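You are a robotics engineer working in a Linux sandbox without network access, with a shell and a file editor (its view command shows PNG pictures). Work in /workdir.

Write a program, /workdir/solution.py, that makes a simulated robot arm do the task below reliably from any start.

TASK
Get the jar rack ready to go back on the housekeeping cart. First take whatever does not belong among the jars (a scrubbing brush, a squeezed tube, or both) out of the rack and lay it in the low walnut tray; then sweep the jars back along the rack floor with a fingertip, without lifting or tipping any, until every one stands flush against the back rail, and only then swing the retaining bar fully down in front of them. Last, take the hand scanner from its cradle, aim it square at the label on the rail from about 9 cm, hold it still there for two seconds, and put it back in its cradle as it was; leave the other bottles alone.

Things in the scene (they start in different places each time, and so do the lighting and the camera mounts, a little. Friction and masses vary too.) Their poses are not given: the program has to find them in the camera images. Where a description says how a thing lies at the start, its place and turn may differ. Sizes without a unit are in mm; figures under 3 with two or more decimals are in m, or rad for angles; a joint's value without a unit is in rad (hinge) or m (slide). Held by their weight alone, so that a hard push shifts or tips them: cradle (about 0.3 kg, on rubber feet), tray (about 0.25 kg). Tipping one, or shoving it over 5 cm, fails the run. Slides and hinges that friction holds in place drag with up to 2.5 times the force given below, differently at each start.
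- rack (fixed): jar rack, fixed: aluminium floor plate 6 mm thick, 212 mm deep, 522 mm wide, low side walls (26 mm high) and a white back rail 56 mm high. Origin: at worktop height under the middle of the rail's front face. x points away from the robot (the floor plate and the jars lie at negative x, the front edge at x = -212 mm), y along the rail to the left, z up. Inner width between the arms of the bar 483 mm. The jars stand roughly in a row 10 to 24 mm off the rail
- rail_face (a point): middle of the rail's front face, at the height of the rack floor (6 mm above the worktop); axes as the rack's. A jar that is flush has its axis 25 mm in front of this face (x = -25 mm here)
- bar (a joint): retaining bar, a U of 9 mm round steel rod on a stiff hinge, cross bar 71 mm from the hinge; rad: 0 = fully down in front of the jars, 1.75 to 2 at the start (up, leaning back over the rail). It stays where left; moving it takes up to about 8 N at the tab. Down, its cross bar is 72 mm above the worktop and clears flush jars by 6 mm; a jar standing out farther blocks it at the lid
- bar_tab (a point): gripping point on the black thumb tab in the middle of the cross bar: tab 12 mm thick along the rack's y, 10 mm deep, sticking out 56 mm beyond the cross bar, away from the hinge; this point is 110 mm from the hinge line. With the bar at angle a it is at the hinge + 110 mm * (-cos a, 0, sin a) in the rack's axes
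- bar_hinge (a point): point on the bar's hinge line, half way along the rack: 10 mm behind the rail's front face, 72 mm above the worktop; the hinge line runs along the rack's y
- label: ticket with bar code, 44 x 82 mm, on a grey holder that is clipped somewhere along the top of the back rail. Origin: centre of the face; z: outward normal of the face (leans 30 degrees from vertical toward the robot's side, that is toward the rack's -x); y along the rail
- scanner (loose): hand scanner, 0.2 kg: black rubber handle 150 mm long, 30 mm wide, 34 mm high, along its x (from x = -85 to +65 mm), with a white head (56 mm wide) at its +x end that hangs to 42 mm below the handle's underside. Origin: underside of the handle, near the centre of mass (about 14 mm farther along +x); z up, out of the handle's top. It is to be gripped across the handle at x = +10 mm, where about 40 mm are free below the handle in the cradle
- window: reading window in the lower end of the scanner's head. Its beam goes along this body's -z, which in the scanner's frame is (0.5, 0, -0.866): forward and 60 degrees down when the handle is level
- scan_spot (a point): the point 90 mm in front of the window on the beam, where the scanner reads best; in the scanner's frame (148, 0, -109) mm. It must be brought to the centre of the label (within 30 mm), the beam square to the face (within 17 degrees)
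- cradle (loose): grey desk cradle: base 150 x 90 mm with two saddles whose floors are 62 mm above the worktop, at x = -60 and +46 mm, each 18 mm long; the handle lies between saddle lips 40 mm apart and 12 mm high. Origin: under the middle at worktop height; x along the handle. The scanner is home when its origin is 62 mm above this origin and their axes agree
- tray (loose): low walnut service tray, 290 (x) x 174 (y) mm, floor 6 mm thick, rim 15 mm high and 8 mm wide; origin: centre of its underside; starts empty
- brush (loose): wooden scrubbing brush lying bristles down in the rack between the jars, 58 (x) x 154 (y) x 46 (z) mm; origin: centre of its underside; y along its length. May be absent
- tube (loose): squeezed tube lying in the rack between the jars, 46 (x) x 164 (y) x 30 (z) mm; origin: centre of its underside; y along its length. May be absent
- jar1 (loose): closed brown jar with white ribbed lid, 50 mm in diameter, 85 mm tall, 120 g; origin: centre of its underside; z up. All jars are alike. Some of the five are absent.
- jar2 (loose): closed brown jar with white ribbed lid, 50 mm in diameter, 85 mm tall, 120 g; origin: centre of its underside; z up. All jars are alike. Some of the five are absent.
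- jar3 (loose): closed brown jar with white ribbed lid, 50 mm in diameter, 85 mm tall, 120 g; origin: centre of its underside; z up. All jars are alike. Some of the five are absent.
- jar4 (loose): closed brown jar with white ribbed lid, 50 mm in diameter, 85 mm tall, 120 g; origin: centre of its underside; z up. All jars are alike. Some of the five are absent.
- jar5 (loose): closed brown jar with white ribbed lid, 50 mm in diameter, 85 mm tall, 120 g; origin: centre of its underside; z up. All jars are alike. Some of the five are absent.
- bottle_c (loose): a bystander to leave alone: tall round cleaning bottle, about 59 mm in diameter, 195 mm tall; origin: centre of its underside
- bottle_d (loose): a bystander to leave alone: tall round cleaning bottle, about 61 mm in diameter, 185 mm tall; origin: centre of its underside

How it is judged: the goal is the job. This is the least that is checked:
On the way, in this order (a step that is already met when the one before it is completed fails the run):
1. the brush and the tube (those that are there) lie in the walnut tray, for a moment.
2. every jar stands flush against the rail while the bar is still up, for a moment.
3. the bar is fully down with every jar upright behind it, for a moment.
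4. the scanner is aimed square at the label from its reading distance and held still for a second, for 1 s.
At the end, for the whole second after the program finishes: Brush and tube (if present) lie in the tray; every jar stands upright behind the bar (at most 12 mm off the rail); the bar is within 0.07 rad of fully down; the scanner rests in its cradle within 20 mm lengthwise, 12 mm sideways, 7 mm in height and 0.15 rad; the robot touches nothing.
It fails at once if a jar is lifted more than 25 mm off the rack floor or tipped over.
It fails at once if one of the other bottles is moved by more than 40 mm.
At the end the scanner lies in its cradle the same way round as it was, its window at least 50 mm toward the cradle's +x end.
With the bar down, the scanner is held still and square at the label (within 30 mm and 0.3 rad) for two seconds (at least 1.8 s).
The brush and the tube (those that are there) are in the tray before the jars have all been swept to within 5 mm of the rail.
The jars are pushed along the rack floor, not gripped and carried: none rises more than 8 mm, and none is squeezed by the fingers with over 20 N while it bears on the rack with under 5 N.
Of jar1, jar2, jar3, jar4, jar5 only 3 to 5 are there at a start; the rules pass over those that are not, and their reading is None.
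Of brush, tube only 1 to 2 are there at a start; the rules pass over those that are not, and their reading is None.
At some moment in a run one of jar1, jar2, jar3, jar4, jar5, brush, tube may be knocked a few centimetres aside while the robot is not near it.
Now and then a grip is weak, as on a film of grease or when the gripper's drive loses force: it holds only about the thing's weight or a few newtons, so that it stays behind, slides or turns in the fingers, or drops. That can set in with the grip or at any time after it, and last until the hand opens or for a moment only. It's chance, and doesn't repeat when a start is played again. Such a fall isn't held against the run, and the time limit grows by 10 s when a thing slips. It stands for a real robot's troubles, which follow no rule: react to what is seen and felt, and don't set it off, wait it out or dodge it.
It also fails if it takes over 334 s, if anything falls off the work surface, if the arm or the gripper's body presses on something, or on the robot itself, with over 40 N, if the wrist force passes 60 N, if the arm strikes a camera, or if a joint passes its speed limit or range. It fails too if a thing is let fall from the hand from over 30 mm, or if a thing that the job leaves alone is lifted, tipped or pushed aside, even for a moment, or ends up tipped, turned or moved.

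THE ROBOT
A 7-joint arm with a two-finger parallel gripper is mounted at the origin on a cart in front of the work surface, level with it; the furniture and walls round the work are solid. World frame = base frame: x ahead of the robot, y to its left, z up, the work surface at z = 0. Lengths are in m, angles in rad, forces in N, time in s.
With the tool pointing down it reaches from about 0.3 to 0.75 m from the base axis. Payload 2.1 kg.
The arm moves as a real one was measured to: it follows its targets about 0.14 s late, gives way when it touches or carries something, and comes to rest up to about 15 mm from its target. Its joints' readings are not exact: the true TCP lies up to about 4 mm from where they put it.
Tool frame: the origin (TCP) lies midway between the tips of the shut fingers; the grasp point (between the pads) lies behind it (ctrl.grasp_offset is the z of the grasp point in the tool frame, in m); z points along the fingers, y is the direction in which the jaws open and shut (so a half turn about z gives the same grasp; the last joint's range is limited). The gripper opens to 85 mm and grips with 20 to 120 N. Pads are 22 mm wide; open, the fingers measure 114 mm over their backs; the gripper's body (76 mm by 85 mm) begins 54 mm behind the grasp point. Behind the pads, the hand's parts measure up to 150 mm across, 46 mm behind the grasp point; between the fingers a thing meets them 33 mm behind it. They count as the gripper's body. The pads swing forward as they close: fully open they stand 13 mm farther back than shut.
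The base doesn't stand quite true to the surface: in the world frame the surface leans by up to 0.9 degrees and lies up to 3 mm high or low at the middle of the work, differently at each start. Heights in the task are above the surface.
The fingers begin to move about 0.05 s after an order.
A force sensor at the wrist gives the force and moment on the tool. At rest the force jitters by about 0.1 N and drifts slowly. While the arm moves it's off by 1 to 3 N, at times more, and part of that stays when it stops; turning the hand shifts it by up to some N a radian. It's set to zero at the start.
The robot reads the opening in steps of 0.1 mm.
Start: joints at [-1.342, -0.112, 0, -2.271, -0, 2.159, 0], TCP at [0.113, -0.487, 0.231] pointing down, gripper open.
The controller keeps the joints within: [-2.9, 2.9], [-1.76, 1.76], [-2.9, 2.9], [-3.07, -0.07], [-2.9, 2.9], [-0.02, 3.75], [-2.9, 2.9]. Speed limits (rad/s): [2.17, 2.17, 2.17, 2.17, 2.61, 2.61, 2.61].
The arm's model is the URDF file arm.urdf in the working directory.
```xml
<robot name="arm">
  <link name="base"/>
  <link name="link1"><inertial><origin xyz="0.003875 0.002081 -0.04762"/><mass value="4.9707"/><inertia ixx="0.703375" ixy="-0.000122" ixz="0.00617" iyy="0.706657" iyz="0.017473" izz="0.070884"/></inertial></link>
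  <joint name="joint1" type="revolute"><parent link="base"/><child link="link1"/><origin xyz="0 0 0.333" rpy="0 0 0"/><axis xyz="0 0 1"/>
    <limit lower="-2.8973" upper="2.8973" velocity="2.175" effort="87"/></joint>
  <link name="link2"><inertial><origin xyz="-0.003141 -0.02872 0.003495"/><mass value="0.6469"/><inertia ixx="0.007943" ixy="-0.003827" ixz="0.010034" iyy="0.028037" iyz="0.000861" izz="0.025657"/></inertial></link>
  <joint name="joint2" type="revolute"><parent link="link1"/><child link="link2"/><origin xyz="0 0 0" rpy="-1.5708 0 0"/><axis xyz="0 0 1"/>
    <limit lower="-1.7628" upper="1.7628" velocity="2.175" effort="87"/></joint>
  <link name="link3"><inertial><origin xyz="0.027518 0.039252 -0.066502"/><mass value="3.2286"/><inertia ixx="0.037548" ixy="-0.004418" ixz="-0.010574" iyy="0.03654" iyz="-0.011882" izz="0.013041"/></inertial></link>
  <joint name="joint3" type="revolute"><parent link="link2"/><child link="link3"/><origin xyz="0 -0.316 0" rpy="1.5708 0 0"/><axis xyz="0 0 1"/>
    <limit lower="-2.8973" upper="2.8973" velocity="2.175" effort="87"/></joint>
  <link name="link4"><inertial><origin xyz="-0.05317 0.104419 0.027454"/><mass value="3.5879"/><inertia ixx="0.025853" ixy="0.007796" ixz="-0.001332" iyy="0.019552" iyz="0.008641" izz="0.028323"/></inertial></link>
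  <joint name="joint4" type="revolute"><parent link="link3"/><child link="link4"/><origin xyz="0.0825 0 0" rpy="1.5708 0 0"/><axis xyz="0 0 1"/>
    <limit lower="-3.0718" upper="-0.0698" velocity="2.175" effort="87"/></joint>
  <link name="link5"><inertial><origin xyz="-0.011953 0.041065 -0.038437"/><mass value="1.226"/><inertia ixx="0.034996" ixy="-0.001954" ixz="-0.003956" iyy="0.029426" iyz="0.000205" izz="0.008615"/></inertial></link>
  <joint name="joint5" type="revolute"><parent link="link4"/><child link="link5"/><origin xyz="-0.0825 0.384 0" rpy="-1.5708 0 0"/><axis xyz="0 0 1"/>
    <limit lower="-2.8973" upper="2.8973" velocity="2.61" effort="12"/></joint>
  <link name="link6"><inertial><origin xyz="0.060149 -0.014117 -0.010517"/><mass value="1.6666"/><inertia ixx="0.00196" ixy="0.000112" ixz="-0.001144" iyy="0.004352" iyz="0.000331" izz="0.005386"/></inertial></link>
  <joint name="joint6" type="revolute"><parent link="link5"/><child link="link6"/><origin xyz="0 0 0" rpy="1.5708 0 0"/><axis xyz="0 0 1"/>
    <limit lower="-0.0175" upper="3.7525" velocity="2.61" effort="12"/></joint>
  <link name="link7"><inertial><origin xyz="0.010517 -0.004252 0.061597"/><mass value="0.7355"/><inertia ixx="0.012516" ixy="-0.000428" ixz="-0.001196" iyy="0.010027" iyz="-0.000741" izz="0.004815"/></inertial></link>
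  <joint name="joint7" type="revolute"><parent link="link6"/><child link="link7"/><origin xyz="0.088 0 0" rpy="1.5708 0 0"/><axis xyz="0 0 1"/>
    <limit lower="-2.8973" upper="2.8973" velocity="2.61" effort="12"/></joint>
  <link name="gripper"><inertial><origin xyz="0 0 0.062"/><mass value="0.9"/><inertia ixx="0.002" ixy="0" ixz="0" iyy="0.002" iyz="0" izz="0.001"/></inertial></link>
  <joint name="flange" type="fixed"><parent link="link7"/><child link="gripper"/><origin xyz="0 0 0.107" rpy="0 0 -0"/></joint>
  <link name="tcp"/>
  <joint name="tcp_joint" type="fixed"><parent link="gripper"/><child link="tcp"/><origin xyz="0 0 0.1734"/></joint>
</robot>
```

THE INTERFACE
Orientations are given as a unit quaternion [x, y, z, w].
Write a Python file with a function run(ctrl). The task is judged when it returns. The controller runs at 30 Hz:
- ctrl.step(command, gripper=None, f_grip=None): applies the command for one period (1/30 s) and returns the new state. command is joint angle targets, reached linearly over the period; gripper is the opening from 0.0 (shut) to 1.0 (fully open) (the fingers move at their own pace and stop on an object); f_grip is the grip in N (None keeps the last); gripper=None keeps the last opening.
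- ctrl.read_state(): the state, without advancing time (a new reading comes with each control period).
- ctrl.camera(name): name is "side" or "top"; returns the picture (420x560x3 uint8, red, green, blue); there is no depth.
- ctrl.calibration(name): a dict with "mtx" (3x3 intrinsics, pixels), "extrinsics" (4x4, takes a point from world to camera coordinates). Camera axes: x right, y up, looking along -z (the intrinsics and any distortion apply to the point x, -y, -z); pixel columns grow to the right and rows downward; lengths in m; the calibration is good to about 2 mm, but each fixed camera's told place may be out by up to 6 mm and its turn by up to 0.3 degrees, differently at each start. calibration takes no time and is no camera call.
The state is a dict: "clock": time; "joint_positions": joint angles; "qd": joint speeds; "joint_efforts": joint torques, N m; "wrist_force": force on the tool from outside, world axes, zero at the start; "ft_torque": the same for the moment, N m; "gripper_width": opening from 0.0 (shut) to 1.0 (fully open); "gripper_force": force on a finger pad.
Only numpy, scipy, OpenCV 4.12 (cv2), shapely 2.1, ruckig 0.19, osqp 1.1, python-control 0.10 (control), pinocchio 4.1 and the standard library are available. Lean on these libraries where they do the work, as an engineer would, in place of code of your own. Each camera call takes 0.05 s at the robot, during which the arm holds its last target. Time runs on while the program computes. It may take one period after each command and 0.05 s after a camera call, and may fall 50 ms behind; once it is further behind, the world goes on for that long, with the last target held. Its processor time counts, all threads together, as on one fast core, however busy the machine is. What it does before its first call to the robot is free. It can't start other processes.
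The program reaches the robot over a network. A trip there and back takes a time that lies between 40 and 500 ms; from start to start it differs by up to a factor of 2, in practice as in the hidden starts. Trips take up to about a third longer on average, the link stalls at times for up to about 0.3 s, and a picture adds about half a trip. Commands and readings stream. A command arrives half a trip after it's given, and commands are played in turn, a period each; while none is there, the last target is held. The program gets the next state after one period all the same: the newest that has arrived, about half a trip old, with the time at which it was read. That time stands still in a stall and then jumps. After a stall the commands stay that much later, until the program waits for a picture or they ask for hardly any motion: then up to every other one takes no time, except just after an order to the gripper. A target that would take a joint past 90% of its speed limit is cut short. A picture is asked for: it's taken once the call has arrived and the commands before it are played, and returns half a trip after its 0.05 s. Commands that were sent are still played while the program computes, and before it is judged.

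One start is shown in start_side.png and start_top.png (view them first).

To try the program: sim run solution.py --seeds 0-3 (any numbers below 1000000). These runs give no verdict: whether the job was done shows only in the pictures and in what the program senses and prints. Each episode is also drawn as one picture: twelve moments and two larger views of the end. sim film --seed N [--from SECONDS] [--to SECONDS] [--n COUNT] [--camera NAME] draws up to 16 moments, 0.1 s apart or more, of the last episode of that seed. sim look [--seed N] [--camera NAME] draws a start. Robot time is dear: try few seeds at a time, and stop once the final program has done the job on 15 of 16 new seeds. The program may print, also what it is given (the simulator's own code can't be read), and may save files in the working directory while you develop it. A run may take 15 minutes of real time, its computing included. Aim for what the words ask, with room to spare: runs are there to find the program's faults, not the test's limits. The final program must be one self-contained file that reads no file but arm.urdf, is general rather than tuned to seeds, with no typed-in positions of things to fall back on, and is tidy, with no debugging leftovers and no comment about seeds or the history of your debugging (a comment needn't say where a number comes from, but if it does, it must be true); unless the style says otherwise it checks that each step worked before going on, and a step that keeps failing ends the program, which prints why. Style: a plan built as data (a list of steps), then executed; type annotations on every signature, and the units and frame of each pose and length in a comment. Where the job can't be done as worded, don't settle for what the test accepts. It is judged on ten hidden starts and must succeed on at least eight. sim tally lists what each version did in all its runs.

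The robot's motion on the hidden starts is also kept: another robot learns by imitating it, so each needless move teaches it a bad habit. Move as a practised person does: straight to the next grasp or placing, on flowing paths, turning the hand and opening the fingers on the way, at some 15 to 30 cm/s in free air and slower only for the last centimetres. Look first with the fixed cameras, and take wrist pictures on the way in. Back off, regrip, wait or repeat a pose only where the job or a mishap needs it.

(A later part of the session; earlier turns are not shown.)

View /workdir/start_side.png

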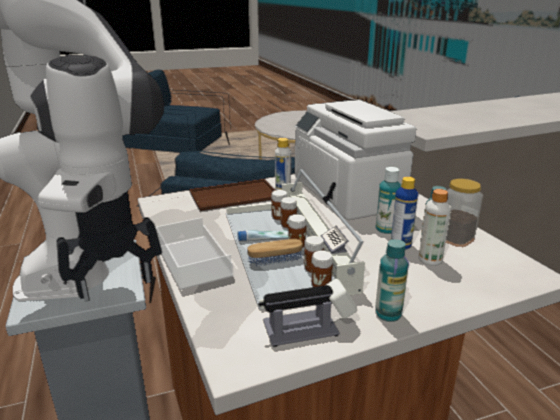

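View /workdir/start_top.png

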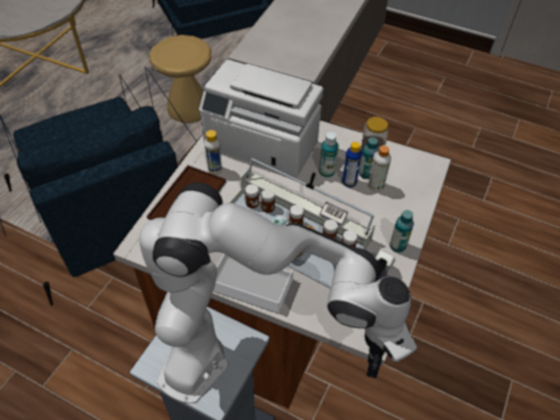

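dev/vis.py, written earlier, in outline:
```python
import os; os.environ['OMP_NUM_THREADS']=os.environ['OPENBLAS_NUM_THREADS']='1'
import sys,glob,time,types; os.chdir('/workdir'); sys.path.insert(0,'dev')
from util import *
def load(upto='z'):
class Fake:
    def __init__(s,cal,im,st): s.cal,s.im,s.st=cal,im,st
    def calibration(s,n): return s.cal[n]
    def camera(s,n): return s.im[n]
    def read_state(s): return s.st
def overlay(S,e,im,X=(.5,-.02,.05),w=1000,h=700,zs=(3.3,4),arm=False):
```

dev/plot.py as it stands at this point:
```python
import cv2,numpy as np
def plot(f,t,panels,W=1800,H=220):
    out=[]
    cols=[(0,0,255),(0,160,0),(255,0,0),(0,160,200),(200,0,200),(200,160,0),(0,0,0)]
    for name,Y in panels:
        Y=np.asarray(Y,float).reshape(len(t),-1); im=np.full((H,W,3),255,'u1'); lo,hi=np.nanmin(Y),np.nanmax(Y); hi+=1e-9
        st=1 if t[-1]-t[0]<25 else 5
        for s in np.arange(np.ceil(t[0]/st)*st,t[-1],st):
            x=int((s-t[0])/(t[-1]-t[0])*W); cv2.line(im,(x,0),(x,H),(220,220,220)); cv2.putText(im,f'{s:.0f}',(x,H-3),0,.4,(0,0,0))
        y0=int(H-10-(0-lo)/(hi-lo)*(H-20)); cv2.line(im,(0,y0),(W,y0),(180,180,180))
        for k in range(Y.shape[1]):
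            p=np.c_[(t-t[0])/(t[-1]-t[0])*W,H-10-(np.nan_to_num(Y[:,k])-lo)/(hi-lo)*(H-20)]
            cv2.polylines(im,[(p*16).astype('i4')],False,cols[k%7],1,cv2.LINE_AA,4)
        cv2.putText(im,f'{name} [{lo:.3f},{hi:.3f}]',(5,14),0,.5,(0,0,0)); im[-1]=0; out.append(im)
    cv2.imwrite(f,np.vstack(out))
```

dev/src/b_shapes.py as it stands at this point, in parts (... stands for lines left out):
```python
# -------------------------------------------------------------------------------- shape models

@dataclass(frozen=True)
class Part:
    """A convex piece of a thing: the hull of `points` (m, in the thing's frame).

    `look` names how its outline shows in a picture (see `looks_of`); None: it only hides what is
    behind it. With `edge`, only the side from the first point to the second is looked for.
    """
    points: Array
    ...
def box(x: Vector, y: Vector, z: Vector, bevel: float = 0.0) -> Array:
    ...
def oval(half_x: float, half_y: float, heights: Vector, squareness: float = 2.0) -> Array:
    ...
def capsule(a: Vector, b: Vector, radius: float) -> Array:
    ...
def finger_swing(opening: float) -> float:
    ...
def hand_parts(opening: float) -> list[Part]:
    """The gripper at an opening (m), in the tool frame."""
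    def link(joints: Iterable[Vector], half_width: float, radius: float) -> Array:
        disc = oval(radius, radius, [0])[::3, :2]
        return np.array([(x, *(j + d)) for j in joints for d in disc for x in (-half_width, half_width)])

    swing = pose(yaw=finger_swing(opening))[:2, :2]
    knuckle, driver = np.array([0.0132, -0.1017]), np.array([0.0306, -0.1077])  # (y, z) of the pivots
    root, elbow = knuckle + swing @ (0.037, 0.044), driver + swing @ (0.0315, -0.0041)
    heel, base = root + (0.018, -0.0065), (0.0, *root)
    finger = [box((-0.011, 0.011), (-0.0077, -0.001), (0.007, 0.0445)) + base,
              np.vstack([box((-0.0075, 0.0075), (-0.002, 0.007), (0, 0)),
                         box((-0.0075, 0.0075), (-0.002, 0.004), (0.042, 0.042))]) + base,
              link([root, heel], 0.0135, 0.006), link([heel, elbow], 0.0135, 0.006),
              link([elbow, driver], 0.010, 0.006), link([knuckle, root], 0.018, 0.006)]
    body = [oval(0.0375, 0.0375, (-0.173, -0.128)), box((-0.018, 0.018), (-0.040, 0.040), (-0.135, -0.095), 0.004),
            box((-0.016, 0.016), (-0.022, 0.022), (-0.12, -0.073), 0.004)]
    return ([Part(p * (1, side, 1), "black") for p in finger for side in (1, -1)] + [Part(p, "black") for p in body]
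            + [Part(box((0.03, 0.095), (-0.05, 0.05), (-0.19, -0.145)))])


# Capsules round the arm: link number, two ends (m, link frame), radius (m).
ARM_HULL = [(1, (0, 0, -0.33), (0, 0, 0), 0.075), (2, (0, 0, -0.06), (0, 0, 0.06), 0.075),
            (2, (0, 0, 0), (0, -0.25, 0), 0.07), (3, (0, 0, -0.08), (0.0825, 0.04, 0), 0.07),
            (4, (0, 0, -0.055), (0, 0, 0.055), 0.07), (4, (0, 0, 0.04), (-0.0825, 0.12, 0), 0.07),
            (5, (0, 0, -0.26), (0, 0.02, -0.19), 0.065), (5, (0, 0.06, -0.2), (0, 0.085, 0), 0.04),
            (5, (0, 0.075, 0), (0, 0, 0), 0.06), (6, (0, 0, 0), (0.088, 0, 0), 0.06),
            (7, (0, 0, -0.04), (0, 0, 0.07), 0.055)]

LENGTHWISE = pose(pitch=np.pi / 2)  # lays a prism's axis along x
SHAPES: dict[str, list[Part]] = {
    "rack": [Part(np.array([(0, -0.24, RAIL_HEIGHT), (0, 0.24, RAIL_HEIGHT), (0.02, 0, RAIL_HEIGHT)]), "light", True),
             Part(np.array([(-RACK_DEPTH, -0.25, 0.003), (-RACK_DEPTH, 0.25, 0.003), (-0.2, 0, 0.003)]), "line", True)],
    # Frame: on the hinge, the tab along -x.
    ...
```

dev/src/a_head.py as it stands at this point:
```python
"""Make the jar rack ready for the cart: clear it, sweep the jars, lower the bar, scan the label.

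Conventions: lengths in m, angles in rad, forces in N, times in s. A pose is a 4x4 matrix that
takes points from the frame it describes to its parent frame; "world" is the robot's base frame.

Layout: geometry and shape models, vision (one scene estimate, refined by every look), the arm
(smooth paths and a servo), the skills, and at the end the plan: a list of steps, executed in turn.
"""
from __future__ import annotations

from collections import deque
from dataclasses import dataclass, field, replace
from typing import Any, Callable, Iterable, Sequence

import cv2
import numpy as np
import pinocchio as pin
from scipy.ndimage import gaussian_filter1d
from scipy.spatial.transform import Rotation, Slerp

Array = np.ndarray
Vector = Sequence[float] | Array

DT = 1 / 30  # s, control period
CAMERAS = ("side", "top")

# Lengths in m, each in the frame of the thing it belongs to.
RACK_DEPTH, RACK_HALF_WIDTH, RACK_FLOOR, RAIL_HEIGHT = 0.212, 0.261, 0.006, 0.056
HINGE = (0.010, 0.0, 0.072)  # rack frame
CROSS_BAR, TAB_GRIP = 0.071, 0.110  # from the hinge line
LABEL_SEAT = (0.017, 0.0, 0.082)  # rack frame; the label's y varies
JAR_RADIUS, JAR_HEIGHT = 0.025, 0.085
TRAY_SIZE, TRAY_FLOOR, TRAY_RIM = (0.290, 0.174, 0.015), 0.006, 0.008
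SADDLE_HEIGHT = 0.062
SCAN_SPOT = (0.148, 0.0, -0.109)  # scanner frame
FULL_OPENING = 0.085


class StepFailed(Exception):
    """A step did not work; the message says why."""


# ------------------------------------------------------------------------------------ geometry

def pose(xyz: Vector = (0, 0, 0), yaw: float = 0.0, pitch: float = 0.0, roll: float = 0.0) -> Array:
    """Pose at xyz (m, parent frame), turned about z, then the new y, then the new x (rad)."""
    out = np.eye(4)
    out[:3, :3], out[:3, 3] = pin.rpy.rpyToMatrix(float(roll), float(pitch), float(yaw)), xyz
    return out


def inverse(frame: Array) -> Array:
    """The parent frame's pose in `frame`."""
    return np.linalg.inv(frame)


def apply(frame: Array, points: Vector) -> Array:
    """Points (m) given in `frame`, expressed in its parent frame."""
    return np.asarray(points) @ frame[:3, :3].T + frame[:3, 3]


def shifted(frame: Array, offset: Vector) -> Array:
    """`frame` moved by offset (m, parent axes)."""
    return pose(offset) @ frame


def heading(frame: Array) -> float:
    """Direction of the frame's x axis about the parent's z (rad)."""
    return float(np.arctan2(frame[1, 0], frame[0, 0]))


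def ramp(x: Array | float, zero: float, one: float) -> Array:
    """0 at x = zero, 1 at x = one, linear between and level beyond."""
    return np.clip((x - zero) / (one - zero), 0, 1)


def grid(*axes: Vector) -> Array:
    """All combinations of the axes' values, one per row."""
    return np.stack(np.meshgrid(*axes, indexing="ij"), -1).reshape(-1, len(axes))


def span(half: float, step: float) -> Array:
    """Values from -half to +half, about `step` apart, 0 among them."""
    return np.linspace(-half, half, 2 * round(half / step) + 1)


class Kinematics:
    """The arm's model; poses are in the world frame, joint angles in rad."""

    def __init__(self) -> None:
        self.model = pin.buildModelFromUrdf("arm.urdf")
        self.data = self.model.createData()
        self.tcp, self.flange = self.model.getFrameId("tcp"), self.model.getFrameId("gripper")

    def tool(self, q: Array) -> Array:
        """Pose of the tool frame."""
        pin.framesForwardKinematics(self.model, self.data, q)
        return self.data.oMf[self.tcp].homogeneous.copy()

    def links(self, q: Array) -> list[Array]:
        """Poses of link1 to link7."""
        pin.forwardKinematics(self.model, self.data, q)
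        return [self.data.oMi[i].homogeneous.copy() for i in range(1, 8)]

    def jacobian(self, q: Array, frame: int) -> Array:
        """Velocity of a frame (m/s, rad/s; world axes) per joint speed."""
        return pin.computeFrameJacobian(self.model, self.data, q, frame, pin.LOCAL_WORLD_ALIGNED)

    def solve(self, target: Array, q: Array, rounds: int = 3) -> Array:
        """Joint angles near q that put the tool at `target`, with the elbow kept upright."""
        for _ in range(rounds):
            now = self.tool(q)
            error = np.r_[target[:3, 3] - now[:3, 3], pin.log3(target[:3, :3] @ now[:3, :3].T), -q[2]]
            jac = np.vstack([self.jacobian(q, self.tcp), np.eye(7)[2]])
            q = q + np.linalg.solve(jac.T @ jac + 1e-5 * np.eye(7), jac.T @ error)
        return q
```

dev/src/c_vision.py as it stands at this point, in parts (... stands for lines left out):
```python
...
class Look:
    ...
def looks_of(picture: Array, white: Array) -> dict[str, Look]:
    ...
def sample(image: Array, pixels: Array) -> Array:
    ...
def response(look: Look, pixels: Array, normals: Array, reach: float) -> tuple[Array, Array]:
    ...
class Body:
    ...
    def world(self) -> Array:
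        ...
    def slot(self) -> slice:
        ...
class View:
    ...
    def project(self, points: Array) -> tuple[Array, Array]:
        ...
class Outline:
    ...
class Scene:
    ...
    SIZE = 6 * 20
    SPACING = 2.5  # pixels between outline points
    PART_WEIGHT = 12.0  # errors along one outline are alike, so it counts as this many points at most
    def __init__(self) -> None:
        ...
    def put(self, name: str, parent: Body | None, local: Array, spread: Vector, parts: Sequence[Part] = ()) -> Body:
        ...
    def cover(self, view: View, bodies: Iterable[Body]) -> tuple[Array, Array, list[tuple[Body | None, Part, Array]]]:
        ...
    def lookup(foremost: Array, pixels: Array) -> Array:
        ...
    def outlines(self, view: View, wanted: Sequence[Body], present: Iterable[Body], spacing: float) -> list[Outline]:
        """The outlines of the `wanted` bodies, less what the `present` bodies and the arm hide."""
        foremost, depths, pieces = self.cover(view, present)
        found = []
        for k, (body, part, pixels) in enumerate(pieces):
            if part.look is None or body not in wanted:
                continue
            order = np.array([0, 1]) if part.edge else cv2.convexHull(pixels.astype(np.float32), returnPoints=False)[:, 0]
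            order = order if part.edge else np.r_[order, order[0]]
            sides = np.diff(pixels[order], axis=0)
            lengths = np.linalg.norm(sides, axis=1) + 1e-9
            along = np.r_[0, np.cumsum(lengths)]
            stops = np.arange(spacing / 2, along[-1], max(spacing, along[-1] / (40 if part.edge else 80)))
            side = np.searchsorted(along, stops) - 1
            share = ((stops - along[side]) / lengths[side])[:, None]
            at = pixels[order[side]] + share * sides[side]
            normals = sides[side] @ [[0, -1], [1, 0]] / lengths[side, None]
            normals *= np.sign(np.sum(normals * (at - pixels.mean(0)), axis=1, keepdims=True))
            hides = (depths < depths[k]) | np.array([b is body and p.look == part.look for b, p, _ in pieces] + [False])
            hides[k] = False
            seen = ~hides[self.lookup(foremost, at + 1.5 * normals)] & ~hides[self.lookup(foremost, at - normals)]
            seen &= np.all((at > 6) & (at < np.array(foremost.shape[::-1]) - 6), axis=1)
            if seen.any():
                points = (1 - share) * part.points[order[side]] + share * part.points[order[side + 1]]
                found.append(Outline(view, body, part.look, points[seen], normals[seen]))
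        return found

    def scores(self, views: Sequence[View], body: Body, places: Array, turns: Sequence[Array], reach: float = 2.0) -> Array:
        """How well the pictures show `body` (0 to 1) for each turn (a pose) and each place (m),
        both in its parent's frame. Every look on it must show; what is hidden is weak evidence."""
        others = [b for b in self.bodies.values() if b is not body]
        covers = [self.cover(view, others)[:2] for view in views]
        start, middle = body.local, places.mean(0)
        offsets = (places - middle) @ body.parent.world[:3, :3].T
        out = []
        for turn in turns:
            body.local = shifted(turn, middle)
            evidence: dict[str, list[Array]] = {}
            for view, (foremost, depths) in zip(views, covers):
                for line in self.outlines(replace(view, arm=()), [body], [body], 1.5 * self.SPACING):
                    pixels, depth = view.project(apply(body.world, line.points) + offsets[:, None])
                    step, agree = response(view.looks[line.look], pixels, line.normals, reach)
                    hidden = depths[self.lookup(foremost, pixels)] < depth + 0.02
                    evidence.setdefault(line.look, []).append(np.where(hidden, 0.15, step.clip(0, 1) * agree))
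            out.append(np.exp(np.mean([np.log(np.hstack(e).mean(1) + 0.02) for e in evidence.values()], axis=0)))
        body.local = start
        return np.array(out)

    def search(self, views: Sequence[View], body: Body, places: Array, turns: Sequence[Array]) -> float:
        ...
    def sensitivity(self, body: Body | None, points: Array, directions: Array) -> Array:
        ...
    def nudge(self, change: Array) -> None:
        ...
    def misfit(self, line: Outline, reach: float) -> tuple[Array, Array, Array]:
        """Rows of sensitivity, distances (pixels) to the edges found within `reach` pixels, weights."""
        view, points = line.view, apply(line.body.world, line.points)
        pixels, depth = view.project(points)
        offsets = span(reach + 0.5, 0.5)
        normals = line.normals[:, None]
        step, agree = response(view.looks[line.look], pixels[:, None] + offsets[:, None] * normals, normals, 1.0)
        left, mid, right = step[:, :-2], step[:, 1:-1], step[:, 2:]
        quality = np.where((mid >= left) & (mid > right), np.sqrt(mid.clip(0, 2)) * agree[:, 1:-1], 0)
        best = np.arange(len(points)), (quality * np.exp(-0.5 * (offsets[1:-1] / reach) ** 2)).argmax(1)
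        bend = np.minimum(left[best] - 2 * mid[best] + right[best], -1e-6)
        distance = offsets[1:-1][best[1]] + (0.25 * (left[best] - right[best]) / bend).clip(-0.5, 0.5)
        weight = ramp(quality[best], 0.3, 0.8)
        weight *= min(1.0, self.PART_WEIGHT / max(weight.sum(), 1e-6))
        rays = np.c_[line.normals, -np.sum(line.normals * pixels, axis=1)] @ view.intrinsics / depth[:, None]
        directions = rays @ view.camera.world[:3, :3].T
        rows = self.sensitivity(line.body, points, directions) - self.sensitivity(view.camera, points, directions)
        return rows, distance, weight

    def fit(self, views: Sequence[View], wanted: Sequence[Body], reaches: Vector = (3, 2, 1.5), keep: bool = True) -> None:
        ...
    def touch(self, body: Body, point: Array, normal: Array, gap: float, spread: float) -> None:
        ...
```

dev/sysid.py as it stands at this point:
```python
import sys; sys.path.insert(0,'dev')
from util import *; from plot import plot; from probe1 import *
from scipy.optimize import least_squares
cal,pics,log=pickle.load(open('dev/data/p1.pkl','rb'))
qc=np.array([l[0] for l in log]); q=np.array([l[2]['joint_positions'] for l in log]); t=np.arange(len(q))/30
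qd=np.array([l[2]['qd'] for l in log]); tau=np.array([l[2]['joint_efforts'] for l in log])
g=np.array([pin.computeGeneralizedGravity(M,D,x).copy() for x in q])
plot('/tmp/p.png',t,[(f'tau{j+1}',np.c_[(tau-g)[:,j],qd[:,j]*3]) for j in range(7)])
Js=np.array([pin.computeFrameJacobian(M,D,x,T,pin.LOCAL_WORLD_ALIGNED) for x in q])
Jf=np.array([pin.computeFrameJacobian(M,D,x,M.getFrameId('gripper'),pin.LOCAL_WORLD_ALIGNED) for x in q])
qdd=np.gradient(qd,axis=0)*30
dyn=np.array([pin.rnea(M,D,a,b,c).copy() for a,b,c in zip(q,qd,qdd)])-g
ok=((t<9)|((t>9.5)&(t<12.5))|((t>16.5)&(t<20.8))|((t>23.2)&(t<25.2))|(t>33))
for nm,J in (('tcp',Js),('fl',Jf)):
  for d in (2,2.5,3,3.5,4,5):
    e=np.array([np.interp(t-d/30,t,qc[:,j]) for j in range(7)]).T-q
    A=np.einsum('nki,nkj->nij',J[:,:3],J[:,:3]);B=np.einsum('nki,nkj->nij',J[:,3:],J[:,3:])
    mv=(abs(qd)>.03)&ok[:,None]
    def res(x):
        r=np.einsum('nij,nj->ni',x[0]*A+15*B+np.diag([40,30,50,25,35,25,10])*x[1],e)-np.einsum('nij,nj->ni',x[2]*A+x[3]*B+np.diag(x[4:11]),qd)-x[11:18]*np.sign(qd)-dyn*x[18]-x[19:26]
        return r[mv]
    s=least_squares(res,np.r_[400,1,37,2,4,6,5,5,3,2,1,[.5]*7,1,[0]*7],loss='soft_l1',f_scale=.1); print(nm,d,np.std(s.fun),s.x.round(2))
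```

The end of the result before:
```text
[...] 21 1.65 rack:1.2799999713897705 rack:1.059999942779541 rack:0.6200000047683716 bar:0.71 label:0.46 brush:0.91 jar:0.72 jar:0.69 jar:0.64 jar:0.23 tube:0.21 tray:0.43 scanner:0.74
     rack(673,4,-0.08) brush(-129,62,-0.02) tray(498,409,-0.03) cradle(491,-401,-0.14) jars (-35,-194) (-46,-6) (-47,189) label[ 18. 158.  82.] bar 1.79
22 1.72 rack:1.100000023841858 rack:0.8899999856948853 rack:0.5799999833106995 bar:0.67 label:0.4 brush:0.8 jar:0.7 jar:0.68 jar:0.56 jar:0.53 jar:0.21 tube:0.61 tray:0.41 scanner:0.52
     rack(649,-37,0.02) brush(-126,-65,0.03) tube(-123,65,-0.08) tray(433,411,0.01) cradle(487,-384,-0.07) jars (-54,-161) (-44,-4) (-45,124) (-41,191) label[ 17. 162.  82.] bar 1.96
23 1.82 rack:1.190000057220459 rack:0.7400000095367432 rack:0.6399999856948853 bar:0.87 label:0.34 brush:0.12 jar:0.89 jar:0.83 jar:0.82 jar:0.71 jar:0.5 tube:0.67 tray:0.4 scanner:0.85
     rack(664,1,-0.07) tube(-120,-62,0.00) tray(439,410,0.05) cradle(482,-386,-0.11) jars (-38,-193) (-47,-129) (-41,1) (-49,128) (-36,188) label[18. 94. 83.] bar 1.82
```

```bash
cd /workdir/dev; python - <<'E'
p='src/b_shapes.py'; s=open(p).read()
a=s.index('    # Frame: on the hinge')
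s=s[:a]+'''    # The bar's frame is on the hinge, the tab along -x.
    "bar": [Part(box((-0.1265, -0.068), (-0.006, 0.006), (-0.005, 0.005), 0.002), "black"),
            Part(box((-0.077, -0.066), (-0.0145, 0.0145), (-0.006, 0.006), 0.003), "black")],
    "label": [Part(box((-0.024, 0.024), (-0.04, 0.04), (-0.002, -0.002))),
              *(Part(np.array([(-0.009, y, 0), (0.014, y, 0), (0, 0, 0)]), "dark", True) for y in (-0.031, 0.031)),
              *(Part(np.array([(-0.022, y, 0), (0.02, y, 0), (0, 0, 0)]), "line", True) for y in (-0.044, 0.044))],
    "jar": [Part(oval(JAR_RADIUS, JAR_RADIUS, (0.002, 0.062)), "brown"),
            Part(oval(0.0235, 0.0235, (0.065, JAR_HEIGHT - 0.001)), "lid"),
            Part(oval(0.023, 0.023, [JAR_HEIGHT]), "light")],
    # Brush and tube have x along their length here, the tube's cap at -x.
    "brush": [Part(oval(0.073, 0.024, (0.028, 0.046), 2.8), "wood"), Part(oval(0.07, 0.024, (0, 0.024), 2.8))],
    "tube": [Part(apply(LENGTHWISE, oval(0.013, 0.013, (-0.079, -0.058))) + (0, 0, 0.0145), "blue"),
             Part(np.vstack([apply(LENGTHWISE, oval(0.012, 0.012, [-0.056])) + (0, 0, 0.015),
                             box((0.069, 0.069), (-0.020, 0.020), (0.006, 0.009))]), "teal")],
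    "tray": [Part(box((-0.145, 0.145), (-0.087, 0.087), (0, TRAY_SIZE[2])), "walnut")],
    "cradle": [Part(box((-0.078, 0.071), (-0.045, 0.045), (0.001, 0.007)), "dark"),
               *(Part(box((x - 0.0085, x + 0.0085), (-0.024, 0.024), (0.009, 0.07)), "dark") for x in (-0.059, 0.047))],
    "scanner": [Part(box((-0.08, 0.064), (-0.014, 0.014), (0.001, 0.0335), 0.004), "black"),
                Part(apply(pose((0.088, 0, 0), pitch=-np.pi / 6),
                           box((-0.018, 0.018), (-0.028, 0.028), (-0.038, 0.032), 0.004)))],
}


'''
open(p,'w').write(s)
p='src/a_head.py'; s=open(p).read(); s=s.replace("(0.017, 0.0, 0.082)","(0.019, 0.0, 0.081)"); open(p,'w').write(s)
p='src/c_vision.py'; s=open(p).read()
s=s.replace("    look: str\n    points","    part: Part\n    points").replace("body, part.look, points[seen]","body, part, points[seen]").replace("looks[line.look]","looks[line.part.look]")
s=s.replace("evidence: dict[str, list","evidence: dict[Part, list").replace("evidence.setdefault(line.look,","evidence.setdefault(line.part,").replace("Every look on it","Every part of it")
open(p,'w').write(s)
p='src/b_shapes.py'; s=open(p).read(); s=s.replace("@dataclass(frozen=True)\nclass Part","@dataclass(frozen=True, eq=False)\nclass Part"); open(p,'w').write(s)
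E
cat > src/e_arm.py <<'E'
# ----------------------------------------------------------------------------------------- arm

FAST, NEAR, SLOW = 0.28, 0.14, 0.045  # m/s: free air, between things, the last centimetres


@dataclass(frozen=True)
class Waypoint:
    """The tool's pose (world), the speed of the leg that leads to it (m/s), how far from it the
    path may start to round the corner (m), and the opening to take on that leg (m)."""
    pose: Array
    speed: float = FAST
    blend: float = 0.05
    opening: float | None = None


def trajectory(start: Array, waypoints: Sequence[Waypoint]) -> tuple[list[Array], Array]:
    """One tool pose (world) per period along a rounded path from rest to rest, and the leg each is on."""
    lever, acceleration = 0.2, 0.9  # m of path that a rad of turn counts as; m/s^2
    poses = [start] + [w.pose for w in waypoints]
    corners = np.array([np.r_[p[:3, 3], lever * pin.log3(p[:3, :3] @ start[:3, :3].T)] for p in poses])
    lengths = np.linalg.norm(np.diff(corners, axis=0), axis=1) + 1e-9
    blends = np.r_[0, np.minimum([w.blend for w in waypoints[:-1]], np.minimum(lengths[:-1], lengths[1:])), 0]
    fit = np.minimum(1, lengths / (blends[:-1] + blends[1:] + 1e-9))
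    blends[1:-1] *= np.minimum(fit[:-1], fit[1:])
    knots = np.r_[0, np.cumsum(lengths)]
    along = np.linspace(0, knots[-1], max(int(knots[-1] / 0.001), 8))
    points = np.column_stack([np.interp(along, knots, column) for column in corners.T])
    directions = np.diff(corners, axis=0) / lengths[:, None]
    for knot, blend, turn in zip(knots[1:-1], blends[1:-1], np.diff(directions, axis=0)):
        points += np.outer(np.maximum(blend - np.abs(along - knot), 0) ** 2 / (4 * blend + 1e-9), turn)
    legs = (np.searchsorted(knots, along) - 1).clip(0, len(waypoints) - 1)
    distance = np.r_[0, np.cumsum(np.linalg.norm(np.diff(points, axis=0), axis=1) + 1e-9)]
    bend = np.linalg.norm(np.gradient(np.gradient(points, distance, axis=0), distance, axis=0), axis=1)
    square = np.minimum(np.array([w.speed for w in waypoints])[legs] ** 2, 1.2 * acceleration / (bend + 1e-6))
    square[[0, -1]] = 0
    room = 2 * acceleration * distance
    square = np.minimum(np.minimum.accumulate(square - room) + room, np.minimum.accumulate((square + room)[::-1])[::-1] - room)
    speed = np.sqrt(square.clip(1e-8))
    times = np.r_[0, np.cumsum(2 * np.diff(distance) / (speed[1:] + speed[:-1]))]
    progress = gaussian_filter1d(np.interp(np.arange(-2 * DT, times[-1] + 4 * DT, DT), times, distance), 1.3, mode="nearest")
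    out = []
    for point in np.column_stack([np.interp(progress, distance, column) for column in points.T]):
        out.append(pose(point[:3]))
        out[-1][:3, :3] = pin.exp3(point[3:] / lever) @ start[:3, :3]
    return out, legs[np.searchsorted(distance, progress).clip(0, len(legs) - 1)]


class Arm:
    """Makes the soft, sticky arm follow tool paths closely.

    The arm acts as a spring and damper to its target, partly at the joints and partly at the
    flange, with dry friction in the joints. The target is set ahead of the wanted angles by just
    the stretch that yields the torque needed; an integrator takes up what is left.
    """
    JOINT_SPRING, FLANGE_SPRING = np.array([40, 30, 50, 25, 35, 25, 10]), np.repeat([400, 15], 3)
    JOINT_DAMPER, FLANGE_DAMPER = np.array([4, 6, 5, 5, 3, 2, 1]), np.repeat([37, 2], 3)
    FRICTION = np.array([1.05, 1.35, 0.8, 0.82, 0.35, 0.34, 0.37])  # N m
    TORQUE_OFFSET = np.array([-0.68, -1.14, -0.6, 0.6, 0, 0.05, 0])  # N m
    ROTOR = np.array([0.2, 0.3, 0.2, 0.12, 0.05, 0.05, 0.03])  # kg m^2
    MAX_STEP = 0.75 * DT * np.array([2.17] * 4 + [2.61] * 3)  # rad per period

    def __init__(self, ctrl: Any, kinematics: Kinematics) -> None:
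        self.ctrl, self.kinematics = ctrl, kinematics
        self.state = ctrl.read_state()
        self.wanted = np.array(self.state["joint_positions"])  # rad
        self.command = self.wanted.copy()  # rad
        self.history: deque[Array] = deque([self.wanted] * 20, maxlen=20)
        self.forces: deque[Array] = deque([np.zeros(3)] * 3, maxlen=3)
        self.late = 0.0  # periods by which stalls of the link have put the commands behind
        self.error = np.zeros(7)  # rad, off the recent path
        self.trim = np.zeros(7)  # N m, the integrator
        self.load = np.zeros(3)  # N, world: force the tool is to exert
        self.yielding = np.zeros((0, 3))  # world directions in which errors are left alone
        self.opening, self.grip = FULL_OPENING, 40.0  # m, N

    @property
    def tool(self) -> Array:
        """The tool's pose (world) as read."""
        return self.kinematics.tool(np.asarray(self.state["joint_positions"]))

    @property
    def target(self) -> Array:
        """The tool's wanted pose (world)."""
        return self.kinematics.tool(self.wanted)

    @property
    def force(self) -> Array:
        """Force on the tool (N, world), lightly smoothed."""
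        return np.mean(self.forces, axis=0)

    @property
    def width(self) -> float:
        """Opening as read (m)."""
        return self.state["gripper_width"] * FULL_OPENING

    def tick(self, q: Array, speed: Array = np.zeros(7), acceleration: Array = np.zeros(7)) -> None:
        """One period toward joint angles q (rad), passing them at `speed` and `acceleration`."""
        kinematics = self.kinematics
        flange, tcp = kinematics.jacobian(q, kinematics.flange), kinematics.jacobian(q, kinematics.tcp)[:3]
        spring = np.diag(self.JOINT_SPRING) + flange.T * self.FLANGE_SPRING @ flange
        damper = np.diag(self.JOINT_DAMPER) + flange.T * self.FLANGE_DAMPER @ flange
        error = self.error
        if len(self.yielding):
            free = self.yielding @ tcp
            give = np.linalg.solve(spring, free.T)
            error = error - give @ np.linalg.solve(free @ give, free @ error)
        self.trim = (self.trim * (1 - 0.3 * DT) + GI * DT * spring @ error).clip(-1.5 * self.FRICTION, 1.5 * self.FRICTION)
        inertia = pin.crba(kinematics.model, kinematics.data, q) + np.diag(self.ROTOR)
        torque = (inertia @ acceleration + damper @ speed + self.TORQUE_OFFSET + self.trim + tcp.T @ self.load
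                  + self.FRICTION * np.tanh((speed + LAM * error) / V0))
        goal = q + np.linalg.solve(spring, torque)
        goal = goal.clip(kinematics.model.lowerPositionLimit + 0.03, kinematics.model.upperPositionLimit - 0.03)
        self.command = self.command + (goal - self.command).clip(-self.MAX_STEP, self.MAX_STEP)
        self.wanted = q
        self.history.appendleft(q)
        before, self.state = self.state, self.ctrl.step(self.command, self.opening / FULL_OPENING, self.grip)
        self.forces.append(np.asarray(self.state["wrist_force"]))
        if self.state["clock"] <= before["clock"]:
            self.late, self.error = min(self.late + 1, 12), np.zeros(7)
            return
        if np.abs(speed).max() < 0.02:
            self.late = max(self.late - 0.5, 0)
        # Readings are some periods old, so the error is taken from the nearest point of the recent path.
        recent = np.array(self.history)[2:7 + int(self.late)] - self.state["joint_positions"]
        legs = np.diff(recent, axis=0)
        share = (-np.sum(recent[:-1] * legs, axis=1) / (np.sum(legs ** 2, axis=1) + 1e-12)).clip(0, 1)
        errors = recent[:-1] + share[:, None] * legs
        self.error = errors[np.linalg.norm(errors, axis=1).argmin()]

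    def follow(self, poses: Sequence[Array], until: Callable[[int], bool] | None = None) -> bool:
        """Pass through one tool pose (world) per period; True if `until(period)` cut it short."""
        path = [self.wanted]
        for target in poses:
            path.append(self.kinematics.solve(target, path[-1], 2))
        model, angles = self.kinematics.model, np.array(path)
        if (angles < model.lowerPositionLimit + 0.03).any() or (angles > model.upperPositionLimit - 0.03).any() \
                or np.abs(self.kinematics.tool(path[-1]) - poses[-1]).max() > 0.003:
            raise StepFailed("the way there is beyond the arm's reach")
        speeds = np.gradient(angles, DT, axis=0)
        accelerations = gaussian_filter1d(np.gradient(speeds, DT, axis=0), 1.0, axis=0)
        for period in range(len(poses)):
            self.tick(angles[period + 1], speeds[period + 1], accelerations[period + 1])
            if until is not None and until(period):
                return True
        return False

    def move(self, waypoints: Sequence[Waypoint], until: Callable[[int], bool] | None = None) -> bool:
        """Move through the waypoints and come to rest; True if `until(leg)` cut it short."""
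        poses, legs = trajectory(self.target, waypoints)

        def watch(period: int) -> bool:
            if waypoints[legs[period]].opening is not None:
                self.opening = waypoints[legs[period]].opening
            return until is not None and until(int(legs[period]))

        return self.follow(poses + poses[-1:] * 3, lambda period: watch(min(period, len(poses) - 1)))

    def wait(self, seconds: float, until: Callable[[], bool] | None = None) -> bool:
        """Hold the wanted pose; True if `until` came true first."""
        for _ in range(round(seconds / DT)):
            if until is not None and until():
                return True
            self.tick(self.wanted)
        return False

    def relax(self) -> None:
        """Stop pressing: take the place the tool has reached as the wanted one."""
        self.wanted = self.kinematics.solve(shifted(self.target, self.tool[:3, 3] - self.target[:3, 3]), self.wanted)
        self.history.extend([self.wanted] * self.history.maxlen)
        self.error, self.load, self.yielding = np.zeros(7), np.zeros(3), np.zeros((0, 3))


GI, LAM, V0 = 2.0, 4.0, 0.02
E
cat > armsim.py <<'E'
from vis import *
import pinocchio as pin
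from plot import plot
S=load('e')
class Sim:
    def __init__(s,delay,fs,seed=0):
        s.K=S.Kinematics(); s.q=np.array([-1.342,-.112,0,-2.271,0,2.159,0]); s.v=np.zeros(7); s.c=s.q.copy(); s.t=0; s.out=[]; s.delay=delay
        r=np.random.default_rng(seed); s.f=np.array([1.12,1.44,.9,.87,.4,.355,.39])*fs*r.uniform(.85,1.15,7); s.o=np.array([-.68,-1.14,-.6,.6,0,.05,0])*r.uniform(.7,1.3,7); s.lam=np.zeros(7)
    def read_state(s): return dict(clock=s.t,joint_positions=s.q.copy(),wrist_force=np.zeros(3),gripper_width=1.)
    def step(s,c,g,f):
        A=S.Arm; J=s.K.jacobian(s.q,s.K.flange); Kp=np.diag(A.JOINT_SPRING)+J.T*A.FLANGE_SPRING@J; Kd=np.diag(A.JOINT_DAMPER)+J.T*A.FLANGE_DAMPER@J
        M=pin.crba(s.K.model,s.K.data,s.q)+np.diag(A.ROTOR); n=5; h=1/30/n; Mi=np.linalg.inv(M+h*Kd)
        for i in range(n):
            cc=s.c+(c-s.c)*(i+1)/n; v=Mi@(M@s.v+h*(Kp@(cc-s.q)-s.o))+Mi@s.lam
            for it in range(6):
                for j in range(7):
                    l=min(max(s.lam[j]-v[j]/Mi[j,j],-s.f[j]*h),s.f[j]*h); v=v+Mi[:,j]*(l-s.lam[j]); s.lam[j]=l
            s.v=v; s.q=s.q+h*v
        s.c=c.copy(); s.t+=1/30; s.out.append(s.read_state()); return s.out[max(0,len(s.out)-1-s.delay)]
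def tp(p,tilt=0): return S.pose(p,0,-tilt,np.pi)
W=S.Waypoint
def trial(delay,fs,seed,show=False):
    sim=Sim(delay,fs,seed); a=S.Arm(sim,S.Kinematics()); ref=[]; t0=a.tick
    def tick(q,*r): ref.append(a.kinematics.tool(q)[:3,3]); t0(q,*r)
    a.tick=tick; ends=[]
    for wp in ([W(tp((.5,-.06,.17)),blend=.1),W(tp((.52,-.06,.05)),S.NEAR),W(tp((.52,-.06,.025)),S.SLOW)],
               [W(tp((.5,-.06,.15))),W(tp((.46,.4,.15))),W(tp((.46,.4,.05)),S.NEAR),W(tp((.46,.4,.025)),S.SLOW)],
               [W(tp((.46,.4,.13))),W(tp((.52,.15,.1),.5)),W(tp((.54,.15,.02),.5),S.NEAR,.015),W(tp((.59,.15,.02),.5),S.SLOW)],
               [W(tp((.55,.15,.025),.5),S.NEAR),W(tp((.55,-.2,.025),.5),blend=.015),W(tp((.59,-.2,.02),.5),S.SLOW)],
               [W(tp((.5,-.2,.2))),W(tp((.43,-.38,.2))),W(tp((.43,-.38,.09)),S.NEAR),W(tp((.43,-.38,.06)),S.SLOW)]):
        a.move(wp); ends.append(np.linalg.norm(a.kinematics.tool(sim.q)[:3,3]-ref[-1])); a.wait(1); ends.append(np.linalg.norm(a.kinematics.tool(sim.q)[:3,3]-ref[-1]))
    p=np.array([a.kinematics.tool(o['joint_positions'])[:3,3] for o in sim.out]); ref=np.array(ref); e=p-ref
    if show: plot('/tmp/p.png',np.arange(len(p))/30,[('e',e),('v',np.c_[np.linalg.norm(np.gradient(p,axis=0),axis=1),np.linalg.norm(np.gradient(ref,axis=0),axis=1)]*30),('q',[o['joint_positions'] for o in sim.out])])
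    return np.r_[np.sqrt((e**2).sum(1).mean()),np.linalg.norm(e,axis=1).max(),np.max(ends[::2]),np.max(ends[1::2])]*1e3
for S.GI,S.LAM,S.V0 in ((0,0,.02),(2,0,.02),(2,4,.02),(1,2,.02),(1,4,.02),(2,2,.02),(1,2,.01),(3,2,.02)):
    print(S.GI,S.LAM,S.V0,*[trial(d,fs,i).round(1) for i,(d,fs) in enumerate(((2,1),(4,1),(4,.7),(3,1.3)))])
S.GI,S.LAM,S.V0=1.5,2,.02; trial(3,1,0,True)
E
python armsim.py;  python vis.py $(seq 0 23) | grep -v "^  " | sed 's/rack:[0-9.]* //g'
```

View /tmp/p.png

```text
0 1.69 bar:0.74 label:0.43 brush:0.77 jar:0.73 jar:0.7 jar:0.63 jar:0.59 jar:0.54 tube:0.66 tray:0.4 scanner:0.87
1 1.77 bar:0.61 label:0.39 brush:0.82 jar:0.74 jar:0.69 jar:0.61 jar:0.53 jar:0.23 tube:0.3 tray:0.41 scanner:0.89
2 1.91 bar:0.82 label:0.41 brush:0.69 jar:0.7 jar:0.61 jar:0.61 jar:0.42 jar:0.24 tube:0.25 tray:0.52 scanner:0.9
3 1.82 bar:0.87 label:0.33 brush:0.72 jar:0.56 jar:0.57 jar:0.55 jar:0.53 jar:0.26 tube:0.64 tray:0.32 scanner:0.79
4 1.86 bar:0.87 label:0.59 brush:0.81 jar:0.74 jar:0.72 jar:0.67 jar:0.62 jar:0.24 tube:0.69 tray:0.41 scanner:0.77
5 1.76 bar:0.71 label:0.43 brush:0.74 jar:0.64 jar:0.62 jar:0.57 jar:0.47 jar:0.25 tube:0.52 tray:0.35 scanner:0.78
6 1.61 bar:0.69 label:0.36 brush:0.77 jar:0.69 jar:0.64 jar:0.6 jar:0.48 jar:0.31 tube:0.64 tray:0.4 scanner:0.89
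7 1.69 bar:0.68 label:0.52 brush:0.72 jar:0.78 jar:0.57 jar:0.57 jar:0.22 tube:0.18 tray:0.33 scanner:0.79
8 1.71 bar:0.6 label:0.33 brush:0.75 jar:0.67 jar:0.55 jar:0.47 jar:0.23 tube:0.58 tray:0.58 scanner:0.68
9 1.87 bar:0.83 label:0.32 brush:0.12 jar:0.71 jar:0.68 jar:0.65 jar:0.58 jar:0.22 tube:0.67 tray:0.41 scanner:0.65
10 1.73 bar:0.74 label:0.37 brush:0.8 jar:0.76 jar:0.71 jar:0.67 jar:0.45 jar:0.22 tube:0.71 tray:0.4 scanner:0.56
11 1.73 bar:0.86 label:0.37 brush:0.75 jar:0.74 jar:0.69 jar:0.66 jar:0.65 jar:0.52 tube:0.65 tray:0.42 scanner:0.59
12 1.76 bar:0.7 label:0.51 brush:0.69 jar:0.7 jar:0.58 jar:0.6 jar:0.6 jar:0.46 tube:0.27 tray:0.38 scanner:0.91
13 1.75 bar:0.85 label:0.36 brush:0.85 jar:0.68 jar:0.67 jar:0.55 jar:0.21 tube:0.67 tray:0.38 scanner:0.92
14 1.73 bar:0.84 label:0.56 brush:0.72 jar:0.74 jar:0.68 jar:0.6 jar:0.57 jar:0.49 tube:0.64 tray:0.42 scanner:0.95
15 1.72 bar:0.54 label:0.42 brush:0.69 jar:0.58 jar:0.48 jar:0.39 jar:0.27 tube:0.62 tray:0.39 scanner:0.84
16 1.71 bar:0.69 label:0.52 brush:0.14 jar:0.79 jar:0.68 jar:0.68 jar:0.24 tube:0.67 tray:0.4 scanner:0.9
17 1.64 bar:0.82 label:0.4 brush:0.75 jar:0.69 jar:0.65 jar:0.63 jar:0.24 tube:0.29 tray:0.53 scanner:0.86
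18 1.71 bar:0.75 label:0.45 brush:0.74 jar:0.68 jar:0.62 jar:0.61 jar:0.51 jar:0.5 tube:0.26 tray:0.35 scanner:0.86
19 1.79 bar:0.65 label:0.48 brush:0.16 jar:0.7 jar:0.7 jar:0.57 jar:0.24 tube:0.6 tray:0.34 scanner:0.83
20 1.85 bar:0.73 label:0.43 brush:0.76 jar:0.8 jar:0.71 jar:0.54 jar:0.3 tube:0.34 tray:0.38 scanner:0.89
21 1.89 bar:0.85 label:0.34 brush:0.89 jar:0.72 jar:0.67 jar:0.64 jar:0.23 tube:0.23 tray:0.43 scanner:0.9
22 1.81 bar:0.76 label:0.52 brush:0.78 jar:0.72 jar:0.71 jar:0.58 jar:0.56 jar:0.22 tube:0.64 tray:0.41 scanner:0.63
23 1.87 bar:0.92 label:0.23 brush:0.12 jar:0.9 jar:0.83 jar:0.83 jar:0.72 jar:0.52 tube:0.66 tray:0.4 scanner:0.93
Traceback (most recent call last):
  File "/workdir/dev/armsim.py", line 36, in <module>
    print(S.GI,S.LAM,S.V0,*[trial(d,fs,i).round(1) for i,(d,fs) in enumerate(((2,1),(4,1),(4,.7),(3,1.3)))])
                            ~~~~~^^^^^^^^
  File "/workdir/dev/armsim.py", line 31, in trial
    a.move(wp); ends.append(np.linalg.norm(a.kinematics.tool(sim.q)[:3,3]-ref[-1])); a.wait(1); ends.append(np.linalg.norm(a.kinematics.tool(sim.q)[:3,3]-ref[-1]))
    ~~~~~~^^^^
  File "/tmp/sol_mod.py", line 748, in move
    return self.follow(poses + poses[-1:] * 3, lambda period: watch(min(period, len(poses) - 1)))
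           ~~~~~~~~~~~^^^^^^^^^^^^^^^^^^^^^^^^^^^^^^^^^^^^^^^^^^^^^^^^^^^^^^^^^^^^^^^^^^^^^^^^^^^
  File "/tmp/sol_mod.py", line 730, in follow
    raise StepFailed("the way there is beyond the arm's reach")
sol.StepFailed: the way there is beyond the arm's reach
```

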